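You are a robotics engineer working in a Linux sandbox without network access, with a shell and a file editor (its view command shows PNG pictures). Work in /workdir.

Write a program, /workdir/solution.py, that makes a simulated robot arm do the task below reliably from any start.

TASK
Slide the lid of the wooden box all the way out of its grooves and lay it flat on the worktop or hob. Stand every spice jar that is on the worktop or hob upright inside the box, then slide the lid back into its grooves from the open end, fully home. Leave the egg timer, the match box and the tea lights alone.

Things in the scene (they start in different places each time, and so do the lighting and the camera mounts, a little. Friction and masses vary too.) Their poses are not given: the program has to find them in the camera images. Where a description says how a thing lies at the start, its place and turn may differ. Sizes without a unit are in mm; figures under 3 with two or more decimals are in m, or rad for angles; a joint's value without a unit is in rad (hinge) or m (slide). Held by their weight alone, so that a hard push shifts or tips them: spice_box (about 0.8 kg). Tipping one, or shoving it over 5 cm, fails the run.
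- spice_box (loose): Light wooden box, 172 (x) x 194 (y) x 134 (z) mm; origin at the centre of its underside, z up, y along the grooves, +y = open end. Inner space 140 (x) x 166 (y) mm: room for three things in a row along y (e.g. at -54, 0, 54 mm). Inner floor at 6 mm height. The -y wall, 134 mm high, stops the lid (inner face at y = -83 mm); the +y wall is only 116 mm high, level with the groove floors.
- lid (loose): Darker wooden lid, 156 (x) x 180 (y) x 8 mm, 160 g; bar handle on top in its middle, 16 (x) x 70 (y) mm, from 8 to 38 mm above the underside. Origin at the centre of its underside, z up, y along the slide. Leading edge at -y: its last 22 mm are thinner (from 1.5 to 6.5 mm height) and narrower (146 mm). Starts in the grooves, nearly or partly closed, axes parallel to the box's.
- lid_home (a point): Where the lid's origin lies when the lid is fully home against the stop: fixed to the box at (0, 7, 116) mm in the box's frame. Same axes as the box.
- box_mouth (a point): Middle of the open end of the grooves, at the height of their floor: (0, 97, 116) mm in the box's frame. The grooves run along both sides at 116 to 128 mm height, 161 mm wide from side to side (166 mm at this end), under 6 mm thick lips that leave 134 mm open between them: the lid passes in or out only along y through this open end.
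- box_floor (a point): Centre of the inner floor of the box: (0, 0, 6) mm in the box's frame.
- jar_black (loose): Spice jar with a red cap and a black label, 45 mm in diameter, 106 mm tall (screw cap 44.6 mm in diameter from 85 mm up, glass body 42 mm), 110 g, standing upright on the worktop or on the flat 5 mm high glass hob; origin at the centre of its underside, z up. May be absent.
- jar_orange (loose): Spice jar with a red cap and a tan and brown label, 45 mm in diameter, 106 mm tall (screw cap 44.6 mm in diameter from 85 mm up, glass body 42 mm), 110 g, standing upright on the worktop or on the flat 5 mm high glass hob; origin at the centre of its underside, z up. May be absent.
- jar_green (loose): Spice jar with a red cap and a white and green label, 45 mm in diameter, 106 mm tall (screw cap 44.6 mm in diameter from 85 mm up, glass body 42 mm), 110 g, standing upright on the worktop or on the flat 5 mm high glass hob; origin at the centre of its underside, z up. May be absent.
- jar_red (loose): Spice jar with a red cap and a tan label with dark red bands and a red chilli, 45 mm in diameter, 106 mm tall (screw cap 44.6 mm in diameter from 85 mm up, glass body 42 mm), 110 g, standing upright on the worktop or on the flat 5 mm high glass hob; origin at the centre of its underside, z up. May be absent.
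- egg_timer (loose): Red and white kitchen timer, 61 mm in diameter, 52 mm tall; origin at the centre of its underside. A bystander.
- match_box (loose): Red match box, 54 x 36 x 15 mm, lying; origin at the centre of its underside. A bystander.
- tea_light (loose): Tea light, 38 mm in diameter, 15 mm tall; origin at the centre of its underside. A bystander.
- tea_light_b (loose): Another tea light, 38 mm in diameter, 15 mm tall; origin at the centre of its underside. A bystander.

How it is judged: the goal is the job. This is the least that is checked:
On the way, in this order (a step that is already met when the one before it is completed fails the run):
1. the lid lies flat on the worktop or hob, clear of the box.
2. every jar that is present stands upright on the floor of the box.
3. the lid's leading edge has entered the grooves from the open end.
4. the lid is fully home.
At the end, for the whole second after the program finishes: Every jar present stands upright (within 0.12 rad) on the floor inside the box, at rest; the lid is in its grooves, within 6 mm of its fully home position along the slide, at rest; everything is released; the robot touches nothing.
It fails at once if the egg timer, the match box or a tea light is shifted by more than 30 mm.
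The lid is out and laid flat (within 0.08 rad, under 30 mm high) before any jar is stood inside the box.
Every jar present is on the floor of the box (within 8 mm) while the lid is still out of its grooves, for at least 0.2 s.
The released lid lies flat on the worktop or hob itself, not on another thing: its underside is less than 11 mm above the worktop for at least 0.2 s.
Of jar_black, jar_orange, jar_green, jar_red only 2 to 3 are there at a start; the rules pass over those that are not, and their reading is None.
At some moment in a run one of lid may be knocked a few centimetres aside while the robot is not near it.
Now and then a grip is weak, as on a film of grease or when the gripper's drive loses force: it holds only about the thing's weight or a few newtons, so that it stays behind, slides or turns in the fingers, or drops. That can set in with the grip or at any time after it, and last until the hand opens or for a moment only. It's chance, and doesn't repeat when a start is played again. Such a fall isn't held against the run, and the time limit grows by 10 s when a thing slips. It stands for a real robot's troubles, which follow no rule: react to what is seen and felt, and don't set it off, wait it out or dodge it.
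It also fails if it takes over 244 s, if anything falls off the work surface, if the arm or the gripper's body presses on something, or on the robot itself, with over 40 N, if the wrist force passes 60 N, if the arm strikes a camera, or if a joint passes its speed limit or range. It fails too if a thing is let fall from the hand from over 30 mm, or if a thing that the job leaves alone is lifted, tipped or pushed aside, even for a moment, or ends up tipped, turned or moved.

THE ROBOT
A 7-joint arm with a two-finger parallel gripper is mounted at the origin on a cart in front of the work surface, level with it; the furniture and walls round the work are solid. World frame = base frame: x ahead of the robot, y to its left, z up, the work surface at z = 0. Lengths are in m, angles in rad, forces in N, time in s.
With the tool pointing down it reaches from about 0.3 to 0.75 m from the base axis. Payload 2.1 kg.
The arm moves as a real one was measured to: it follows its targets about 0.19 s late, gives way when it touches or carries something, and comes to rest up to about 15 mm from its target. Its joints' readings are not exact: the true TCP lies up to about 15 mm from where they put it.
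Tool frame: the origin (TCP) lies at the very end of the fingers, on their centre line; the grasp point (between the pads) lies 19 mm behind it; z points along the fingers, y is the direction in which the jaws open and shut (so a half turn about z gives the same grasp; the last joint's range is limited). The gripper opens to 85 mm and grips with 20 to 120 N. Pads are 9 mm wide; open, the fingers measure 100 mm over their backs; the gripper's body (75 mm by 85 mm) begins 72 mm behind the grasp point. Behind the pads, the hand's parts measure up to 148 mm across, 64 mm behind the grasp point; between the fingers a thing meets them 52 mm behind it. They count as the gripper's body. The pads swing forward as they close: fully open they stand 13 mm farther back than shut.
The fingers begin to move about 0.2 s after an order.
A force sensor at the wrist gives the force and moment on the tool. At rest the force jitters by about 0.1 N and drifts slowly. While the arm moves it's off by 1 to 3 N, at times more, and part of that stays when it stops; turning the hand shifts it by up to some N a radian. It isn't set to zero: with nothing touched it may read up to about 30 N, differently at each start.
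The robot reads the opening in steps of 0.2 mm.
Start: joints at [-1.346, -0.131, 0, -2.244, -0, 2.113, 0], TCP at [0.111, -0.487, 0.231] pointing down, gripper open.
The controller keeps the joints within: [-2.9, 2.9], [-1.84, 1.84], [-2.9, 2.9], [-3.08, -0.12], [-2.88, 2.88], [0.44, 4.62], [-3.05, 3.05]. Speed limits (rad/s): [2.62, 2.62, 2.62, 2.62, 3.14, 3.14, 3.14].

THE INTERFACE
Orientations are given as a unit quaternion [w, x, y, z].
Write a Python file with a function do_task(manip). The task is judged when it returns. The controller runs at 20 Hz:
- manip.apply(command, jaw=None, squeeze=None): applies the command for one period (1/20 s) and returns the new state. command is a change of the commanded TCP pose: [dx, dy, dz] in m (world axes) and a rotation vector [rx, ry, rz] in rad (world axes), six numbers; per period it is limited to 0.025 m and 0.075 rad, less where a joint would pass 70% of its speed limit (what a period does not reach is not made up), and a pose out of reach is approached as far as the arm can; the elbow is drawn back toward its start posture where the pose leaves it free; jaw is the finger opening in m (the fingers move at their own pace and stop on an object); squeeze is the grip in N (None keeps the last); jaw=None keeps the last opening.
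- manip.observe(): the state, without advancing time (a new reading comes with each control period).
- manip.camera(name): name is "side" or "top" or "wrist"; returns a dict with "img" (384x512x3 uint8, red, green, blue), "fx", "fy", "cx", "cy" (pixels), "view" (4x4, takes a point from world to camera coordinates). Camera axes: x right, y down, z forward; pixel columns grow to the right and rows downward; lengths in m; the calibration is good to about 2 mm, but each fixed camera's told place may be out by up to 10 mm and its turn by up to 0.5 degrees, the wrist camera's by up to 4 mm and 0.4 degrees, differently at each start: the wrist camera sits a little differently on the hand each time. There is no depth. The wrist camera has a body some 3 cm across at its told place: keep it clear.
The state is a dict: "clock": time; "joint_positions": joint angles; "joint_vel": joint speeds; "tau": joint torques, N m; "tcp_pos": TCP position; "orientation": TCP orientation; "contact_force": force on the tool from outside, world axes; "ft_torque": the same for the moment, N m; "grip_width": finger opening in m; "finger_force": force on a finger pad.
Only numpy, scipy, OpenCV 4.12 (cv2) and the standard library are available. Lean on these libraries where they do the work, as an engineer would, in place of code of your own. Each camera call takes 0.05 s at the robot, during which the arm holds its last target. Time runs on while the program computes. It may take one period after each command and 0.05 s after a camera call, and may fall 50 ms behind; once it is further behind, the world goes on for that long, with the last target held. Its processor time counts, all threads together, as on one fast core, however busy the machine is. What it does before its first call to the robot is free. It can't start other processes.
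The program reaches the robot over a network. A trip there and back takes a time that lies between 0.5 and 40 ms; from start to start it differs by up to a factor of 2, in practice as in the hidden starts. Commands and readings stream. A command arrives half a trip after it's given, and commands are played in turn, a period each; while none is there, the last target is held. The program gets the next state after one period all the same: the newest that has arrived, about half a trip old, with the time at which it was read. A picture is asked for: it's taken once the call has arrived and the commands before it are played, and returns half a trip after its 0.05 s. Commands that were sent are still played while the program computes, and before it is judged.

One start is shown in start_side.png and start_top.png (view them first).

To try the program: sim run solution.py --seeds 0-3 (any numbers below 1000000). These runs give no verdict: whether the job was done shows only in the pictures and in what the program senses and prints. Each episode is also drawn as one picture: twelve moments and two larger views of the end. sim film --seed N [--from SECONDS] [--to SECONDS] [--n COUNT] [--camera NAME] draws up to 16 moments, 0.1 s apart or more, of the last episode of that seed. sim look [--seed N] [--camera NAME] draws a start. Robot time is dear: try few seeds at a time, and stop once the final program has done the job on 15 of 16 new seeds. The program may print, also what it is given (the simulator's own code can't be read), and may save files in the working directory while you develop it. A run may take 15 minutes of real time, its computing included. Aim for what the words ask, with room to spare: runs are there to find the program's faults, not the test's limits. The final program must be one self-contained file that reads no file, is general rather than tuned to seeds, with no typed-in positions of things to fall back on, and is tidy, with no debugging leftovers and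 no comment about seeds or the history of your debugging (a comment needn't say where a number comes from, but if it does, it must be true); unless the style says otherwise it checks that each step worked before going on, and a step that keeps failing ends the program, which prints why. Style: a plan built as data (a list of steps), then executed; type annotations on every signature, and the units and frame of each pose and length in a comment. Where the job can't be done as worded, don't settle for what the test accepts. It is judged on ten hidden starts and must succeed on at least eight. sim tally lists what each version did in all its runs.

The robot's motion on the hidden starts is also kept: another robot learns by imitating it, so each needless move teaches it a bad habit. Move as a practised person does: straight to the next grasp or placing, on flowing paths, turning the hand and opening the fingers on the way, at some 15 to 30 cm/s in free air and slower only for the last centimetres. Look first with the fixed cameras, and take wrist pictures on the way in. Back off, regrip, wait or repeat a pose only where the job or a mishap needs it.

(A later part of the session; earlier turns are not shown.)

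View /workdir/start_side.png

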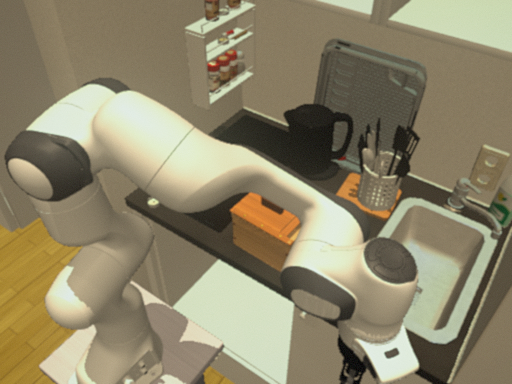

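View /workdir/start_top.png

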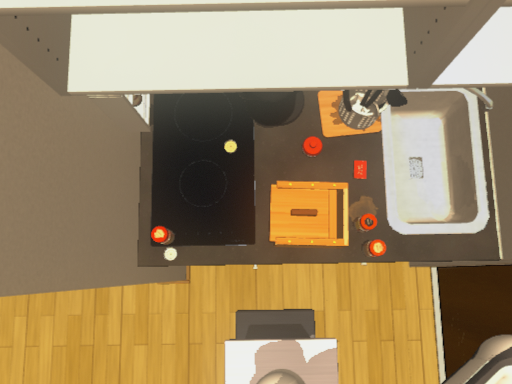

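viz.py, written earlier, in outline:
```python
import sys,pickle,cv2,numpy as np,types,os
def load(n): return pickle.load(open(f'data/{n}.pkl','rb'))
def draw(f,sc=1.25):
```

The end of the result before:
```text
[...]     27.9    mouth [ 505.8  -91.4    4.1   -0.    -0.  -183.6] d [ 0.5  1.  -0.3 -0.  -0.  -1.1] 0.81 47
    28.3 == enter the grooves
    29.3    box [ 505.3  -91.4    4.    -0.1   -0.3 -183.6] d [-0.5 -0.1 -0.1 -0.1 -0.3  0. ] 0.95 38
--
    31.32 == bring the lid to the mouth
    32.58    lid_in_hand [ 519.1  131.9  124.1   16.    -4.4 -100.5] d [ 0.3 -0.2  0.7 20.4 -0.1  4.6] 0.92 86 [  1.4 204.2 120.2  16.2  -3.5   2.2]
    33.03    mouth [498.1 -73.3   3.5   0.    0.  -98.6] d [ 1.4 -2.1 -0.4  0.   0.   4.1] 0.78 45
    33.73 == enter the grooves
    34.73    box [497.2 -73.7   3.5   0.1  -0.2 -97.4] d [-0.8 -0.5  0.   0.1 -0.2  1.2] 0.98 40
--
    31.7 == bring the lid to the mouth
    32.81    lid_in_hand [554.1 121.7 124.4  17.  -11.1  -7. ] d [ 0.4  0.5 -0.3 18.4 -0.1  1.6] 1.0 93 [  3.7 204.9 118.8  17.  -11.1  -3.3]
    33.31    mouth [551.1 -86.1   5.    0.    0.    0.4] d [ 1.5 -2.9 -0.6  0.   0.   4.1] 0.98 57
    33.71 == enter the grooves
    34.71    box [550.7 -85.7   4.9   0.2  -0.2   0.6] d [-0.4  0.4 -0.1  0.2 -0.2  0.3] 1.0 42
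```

```bash
cd /workdir; cat > v2.py <<'E'
from viz import *
ims=[]
for n in sys.argv[1:]:
    ims+=[draw(f,2)[:260] for f in load(n)[2] if f[0]=='mouth']
sheet(ims,2)
E
python3 v2.py r_8067875 r_8099815 r_8212994 r_8227510; python3 viz.py r_8212994 l 32.5 35 2;  python3 viz.py r_8099815 l 3.7 8.5 2; sed -n '/seed 28: /,/lay the/p' out.txt | cut -c1-170
```

View /workdir/pics/v.png

```text
32.52 [ 519  134  137   -4   -3 1466] e [ 1  0  1 -4 -3 -2] F [ 0.2 -0.1  0.5] w 13.6 ff 59
32.68 [ 514  132  136   -5    2 1465] e [-4  0  1 -2  2 -2] F [0.2 0.3 0.1] w 13.6 ff 59
32.78 [ 512  129  135   -6    5 1464] e [-5  1  0  2  4 -2] F [-0.2  0.  -0.4] w 13.6 ff 59
32.88 [ 512  126  134   -7    7 1461] e [-5  1 -1  7  6 -4] F [-0.3 -0.2  0.6] w 13.6 ff 59
32.98 [ 512  122  134   -9    8 1457] e [-4  2 -1 11  5 -6] F [0.7 0.  0.3] w 13.6 ff 59
33.13 [ 513  121  134  -12    7 1458] e [-4  2 -1  8  5 -7] F [0.  0.4 0.4] w 13.6 ff 59
33.23 [ 513  119  134  -13    7 1460] e [-3  3 -1  7  5 -7] F [0.3 0.3 0.3] w 13.6 ff 59
33.33 [ 514  117  134  -14    7 1463] e [-3  2 -1  6  4 -5] F [ 0.4 -0.5  0.4] w 13.6 ff 59
33.43 [ 514  115  134  -16    6 1464] e [-3  0 -1  4  4 -3] F [-0.1 -0.2 -0. ] w 13.6 ff 59
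33.53 [ 514  115  134  -18    6 1465] e [-2  0 -1  3  4 -2] F [ 0.1 -0.1  0.1] w 13.6 ff 59
33.63 [ 514  115  134  -19    5 1467] e [-2 -1  0  1  3 -1] F [ 0.3 -0.1 -0.1] w 13.6 ff 59
33.73 [ 515  115  134  -20    4 1468] e [-2 -1  0  1  2  0] F [ 0.2  0.  -0.1] w 13.6 ff 59
33.83 [ 515  115  135  -20    3 1469] e [-1  1  0  0  1  1] F [-0.   0.4  0.3] w 13.6 ff 59
33.93 [ 515  114  135  -21    3 1468] e [-1  3  0 -1  1  1] F [-0.1  0.5  0.5] w 13.6 ff 59
34.03 [ 516  110  135  -21    3 1469] e [ 1  4  0 -1  1  1] F [-0.1 -0.1  0.3] w 13.6 ff 59
34.13 [ 517  106  135  -22    4 1469] e [ 2  4  0 -2  1  1] F [0.2 0.2 0.3] w 13.6 ff 59
34.23 [ 517  102  135  -23    4 1469] e [ 3  4  0 -3  2  1] F [-0.3 -0.   0.1] w 13.6 ff 59
34.33 [ 517   97  135  -24    5 1469] e [ 3  5  0 -3  3  2] F [ 0.6  0.3 -0. ] w 13.6 ff 59
34.43 [ 516   93  135  -25    7 1470] e [ 2  5  0 -4  4  2] F [-0.7  0.3 -0.1] w 13.6 ff 59
34.53 [ 515   89  135  -25    7 1470] e [ 1  5  0 -5  5  2] F [-0.  -0.1 -0.3] w 13.6 ff 59
34.63 [ 514   84  135  -25    7 1470] e [ 1  5  0 -5  5  3] F [-0.6 -0.2  0.4] w 13.6 ff 59
34.78 [ 512   77  135  -25    5 1470] e [ 0  2  1 -5  3  2] F [ 0.4 -0.  -0.1] w 13.6 ff 59
34.88 [ 512   74  135  -25    4 1470] e [ 0  4  1 -4  2  2] F [0.5 0.4 0.1] w 13.6 ff 59
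34.98 [ 511   67  135  -25    3 1472] e [ 0  8  0 -4  1  4] F [ 0.   0.8 -0.5] w 13.6 ff 59
3.76 [ 508  -64  133    7   10 1397] e [ 0  0  0  7 10  8] F [ 0.3  0.1 -0.3] w 45.0 ff 0
3.86 [ 509  -64  133    5    6 1397] e [ 1  0 -1  5  6  7] F [-0.5  0.2  0. ] w 45.0 ff 0
3.96 [ 510  -64  133    3    3 1395] e [ 1  0 -1  3  3  6] F [-0.6  0.2 -0. ] w 39.0 ff 0
4.06 [ 510  -63  132    1    1 1394] e [ 2  1 -1  1  1  5] F [-0.3  0.5  0.1] w 24.0 ff 0
4.16 [ 510  -63  133    0    0 1392] e [2 1 0 0 0 3] F [-0.1  0.6 -0.7] w 13.6 ff 59
4.26 [ 509  -63  133    0    0 1391] e [ 1  1 -1  0  0  2] F [0.5 0.1 0.9] w 13.6 ff 59
4.36 [ 510  -63  133   -1   -2 1390] e [ 0 -3 -1 -1 -2  1] F [ 0.5 -1.9  0.5] w 13.6 ff 59
4.46 [ 510  -58  134   -1   -3 1387] e [ 0 -7 -2 -1 -3 -1] F [ 0.  -2.1  0.7] w 15.7 ff 9
4.56 [ 512  -49  135   -2   -5 1386] e [ 0 -5 -2 -2 -5 -1] F [-0.1 -0.1 -1.5] w 13.4 ff 62
4.66 [ 512  -41  135   -2   -6 1389] e [ 0 -1 -3 -2 -6  3] F [ 0.8  0.4 -0.5] w 13.4 ff 62
4.76 [ 513  -38  135   -2   -6 1391] e [ 0  2 -3 -2 -6  4] F [ 0.7  0.1 -0.9] w 13.4 ff 62
4.86 [ 513  -38  135   -2   -6 1390] e [ 0  2 -3 -2 -6  4] F [ 1.  -0.1 -0.9] w 13.4 ff 62
4.96 [ 513  -40  135   -2   -6 1388] e [ 0  1 -3 -2 -6  1] F [ 0.1 -0.1  0.7] w 19.4 ff 0
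5.06 [ 513  -41  136   -3   -8 1385] e [ 1 -1 -1 -3 -8 -1] F [ 0.7 -0.3  1.4] w 34.4 ff 0
5.16 [ 514  -42  137   -3  -10 1384] e [  2  -2   0  -3 -10  -3] F [ 0.6 -0.5  1.1] w 44.8 ff 0
5.26 [ 514  -43  138   -4   -9 1383] e [ 2 -2  1 -4 -9 -4] F [ 1.  -0.4  1.3] w 45.0 ff 0
5.36 [ 514  -42  138   -4   -8 1383] e [ 1 -2  1 -4 -8 -3] F [ 0.8 -0.4  1.2] w 31.6 ff 0
5.46 [ 513  -42  138   -4   -5 1384] e [ 1 -1  1 -4 -5 -2] F [ 1.3 -0.3  1.4] w 16.6 ff 0
5.56 [ 513  -42  139   -4   -4 1385] e [ 1 -1  2 -4 -4 -2] F [ 1.  -0.6  0.1] w 13.2 ff 60
5.66 [ 513  -41  139   -4   -4 1385] e [ 0 -2  2 -4 -4 -1] F [-0.2 -0.6  1.5] w 13.2 ff 60
5.76 [ 513  -39  139   -4   -3 1389] e [-1 -7  1 -4 -3  2] F [-0.3 -1.   1. ] w 13.2 ff 60
5.86 [ 514  -31  139   -4   -3 1389] e [ -2 -11   1  -4  -3   2] F [-1.2 -1.6  1.3] w 13.2 ff 60
5.96 [ 516  -20  139   -4   -3 1390] e [ -3 -12   1  -4  -3   3] F [-0.9 -1.5  1.4] w 13.2 ff 60
6.06 [ 518   -7  139   -3   -3 1391] e [ -4 -12   1  -3  -3   3] F [-0.3 -0.   1.3] w 13.2 ff 60
6.16 [ 520    7  139   -2   -3 1391] e [ -4 -11   1  -2  -3   4] F [ 0.2 -0.8  1.5] w 15.0 ff 20
6.26 [ 522   19  139   -1   -2 1392] e [-3 -8  1 -1 -2  4] F [-0.1  0.4  1.9] w 15.2 ff 16
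6.36 [ 524   27  138    0   -2 1392] e [-2 -3  0  0 -2  5] F [-0.5  0.5  1. ] w 15.2 ff 16
6.46 [ 525   30  139    0   -1 1392] e [-1 -1  1  0 -1  4] F [-0.6 -0.1  0.7] w 12.9 ff 62
6.56 [ 525   30  138    0    0 1390] e [-1  0  0  0  0  2] F [-1.4 -0.4  2.5] w 12.9 ff 62
6.66 [ 525   31  138    0    1 1389] e [-1  0  0  0  1  1] F [-0.2 -0.2  1.9] w 18.9 ff 0
6.76 [ 526   32  138    1    1 1388] e [0 1 0 1 1 1] F [-0.2  0.   2.1] w 34.0 ff 0
6.86 [ 526   32  138    1    1 1388] e [0 2 0 1 1 1] F [-0.3  0.   1.9] w 44.8 ff 0
6.96 [ 526   32  138    0    1 1388] e [1 2 0 0 1 1] F [-0.3  0.2  1.9] w 45.0 ff 0
7.06 [ 527   32  138    0    1 1388] e [1 1 0 0 1 0] F [-0.1  0.2  1.8] w 31.6 ff 0
7.16 [ 526   31  138    0    2 1387] e [ 1  1  0  0  2 -1] F [-2.   0.7  2.6] w 16.6 ff 0
7.26 [ 527   31  138   -1    1 1387] e [ 1  1  0 -1  1 -1] F [-0.8  0.5  1.9] w 13.2 ff 60
7.36 [ 527   31  138   -1    1 1387] e [ 1 -1  0 -1  1 -1] F [-0.2 -0.6  1.3] w 13.2 ff 60
7.46 [ 527   33  138   -1    1 1387] e [-1 -7 -1 -1  1 -1] F [ 1.  -1.9 -1. ] w 13.2 ff 60
7.56 [ 527   41  138   -1    1 1386] e [ -3 -11  -2  -1   1  -2] F [ 0.  -1.5 -1.2] w 13.2 ff 59
7.66 [ 529   53  137    0    0 1389] e [ -4 -12  -3   0   0   1] F [ 1.2 -0.7 -0.8] w 13.2 ff 59
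7.76 [ 531   66  137    1    1 1389] e [ -4 -12  -3   1   1   1] F [ 0.9 -1.3 -0.3] w 13.2 ff 59
7.86 [ 533   80  137    2    3 1388] e [ -4 -11  -3   2   3   1] F [-0.1 -0.5 -0.8] w 13.2 ff 59
7.96 [ 535   93  137    3    3 1388] e [-4 -8 -2  3  3  0] F [ 0.2 -0.1 -0.6] w 13.2 ff 59
8.06 [ 537  104  137    4    4 1389] e [-3 -3 -2  4  4  1] F [-0.1  1.  -0.6] w 13.2 ff 59
8.16 [ 538  108  138    5    4 1389] e [-2  1 -2  5  4  1] F [ 0.3  0.2 -0.8] w 13.2 ff 59
8.31 [ 540  108  138    5    3 1387] e [-1 -2 -2 -9  6 -1] F [ 0.2 -0.5 -0.8] w 13.2 ff 59
8.41 [ 541  113  139   15    3 1382] e [ -1  -8  -1 -36  12  -6] F [ 0.7 -0.9 -0.7] w 13.2 ff 59
seed 28: ran (33.6 s)
  peaks (forces smoothed over 0.04 s; joint_speed as a share of its limit): {'wrist_N': 7.39, 'joint_speed': 0.3}
  printed:
    0.11 == reach for the lid
    2.61    box [ 501.4  -98.6    5.9  -18.     6.1 -164.3] d [ 10.8 -22.1   5.9 -18.5   4.4  18.9] 0.96 157
    2.61    lid [ 507.5  -68.3  121.5   -0.    -0.  -182.6] d [ 0.1 -1.6 -0.  -0.  -0.   0.6] 0.95 18 [  0.1  27.2 116.   -0.   -0.    0.6]
    2.96    box [ 503.2  -94.6    4.6   -2.6   -2.  -182.8] d [ 0.5  0.6 -0.9 -2.4 -2.3  0.5] 0.96 120
    2.96    lid [ 508.   -66.7  120.5   -0.    -0.  -181.7] d [ 0.2  0.6  0.   0.  -0.   1.6] 0.89 24 [  0.2  27.8 116.    0.   -0.    1.6]
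    3.71 == grip the handle
    4.21 == slide the lid out
    opening the box, slide the lid out: the grip is weak
    5.06 == grip the handle
    5.56 == slide the lid out
    opening the box, slide the lid out: the grip is weak
    6.76 == grip the handle
    7.26 == slide the lid out
    8.21    lid_in_hand [ 537.3  101.5  118.6  -68.9   11.  -190.3] d [  0.5  -3.2  -1.5 -73.6   0.   -8.3] 1.0 96 [ -1.7 198.5 114.2 -69.5   4.7  -7.1]
    8.21 == lay the lid down
```

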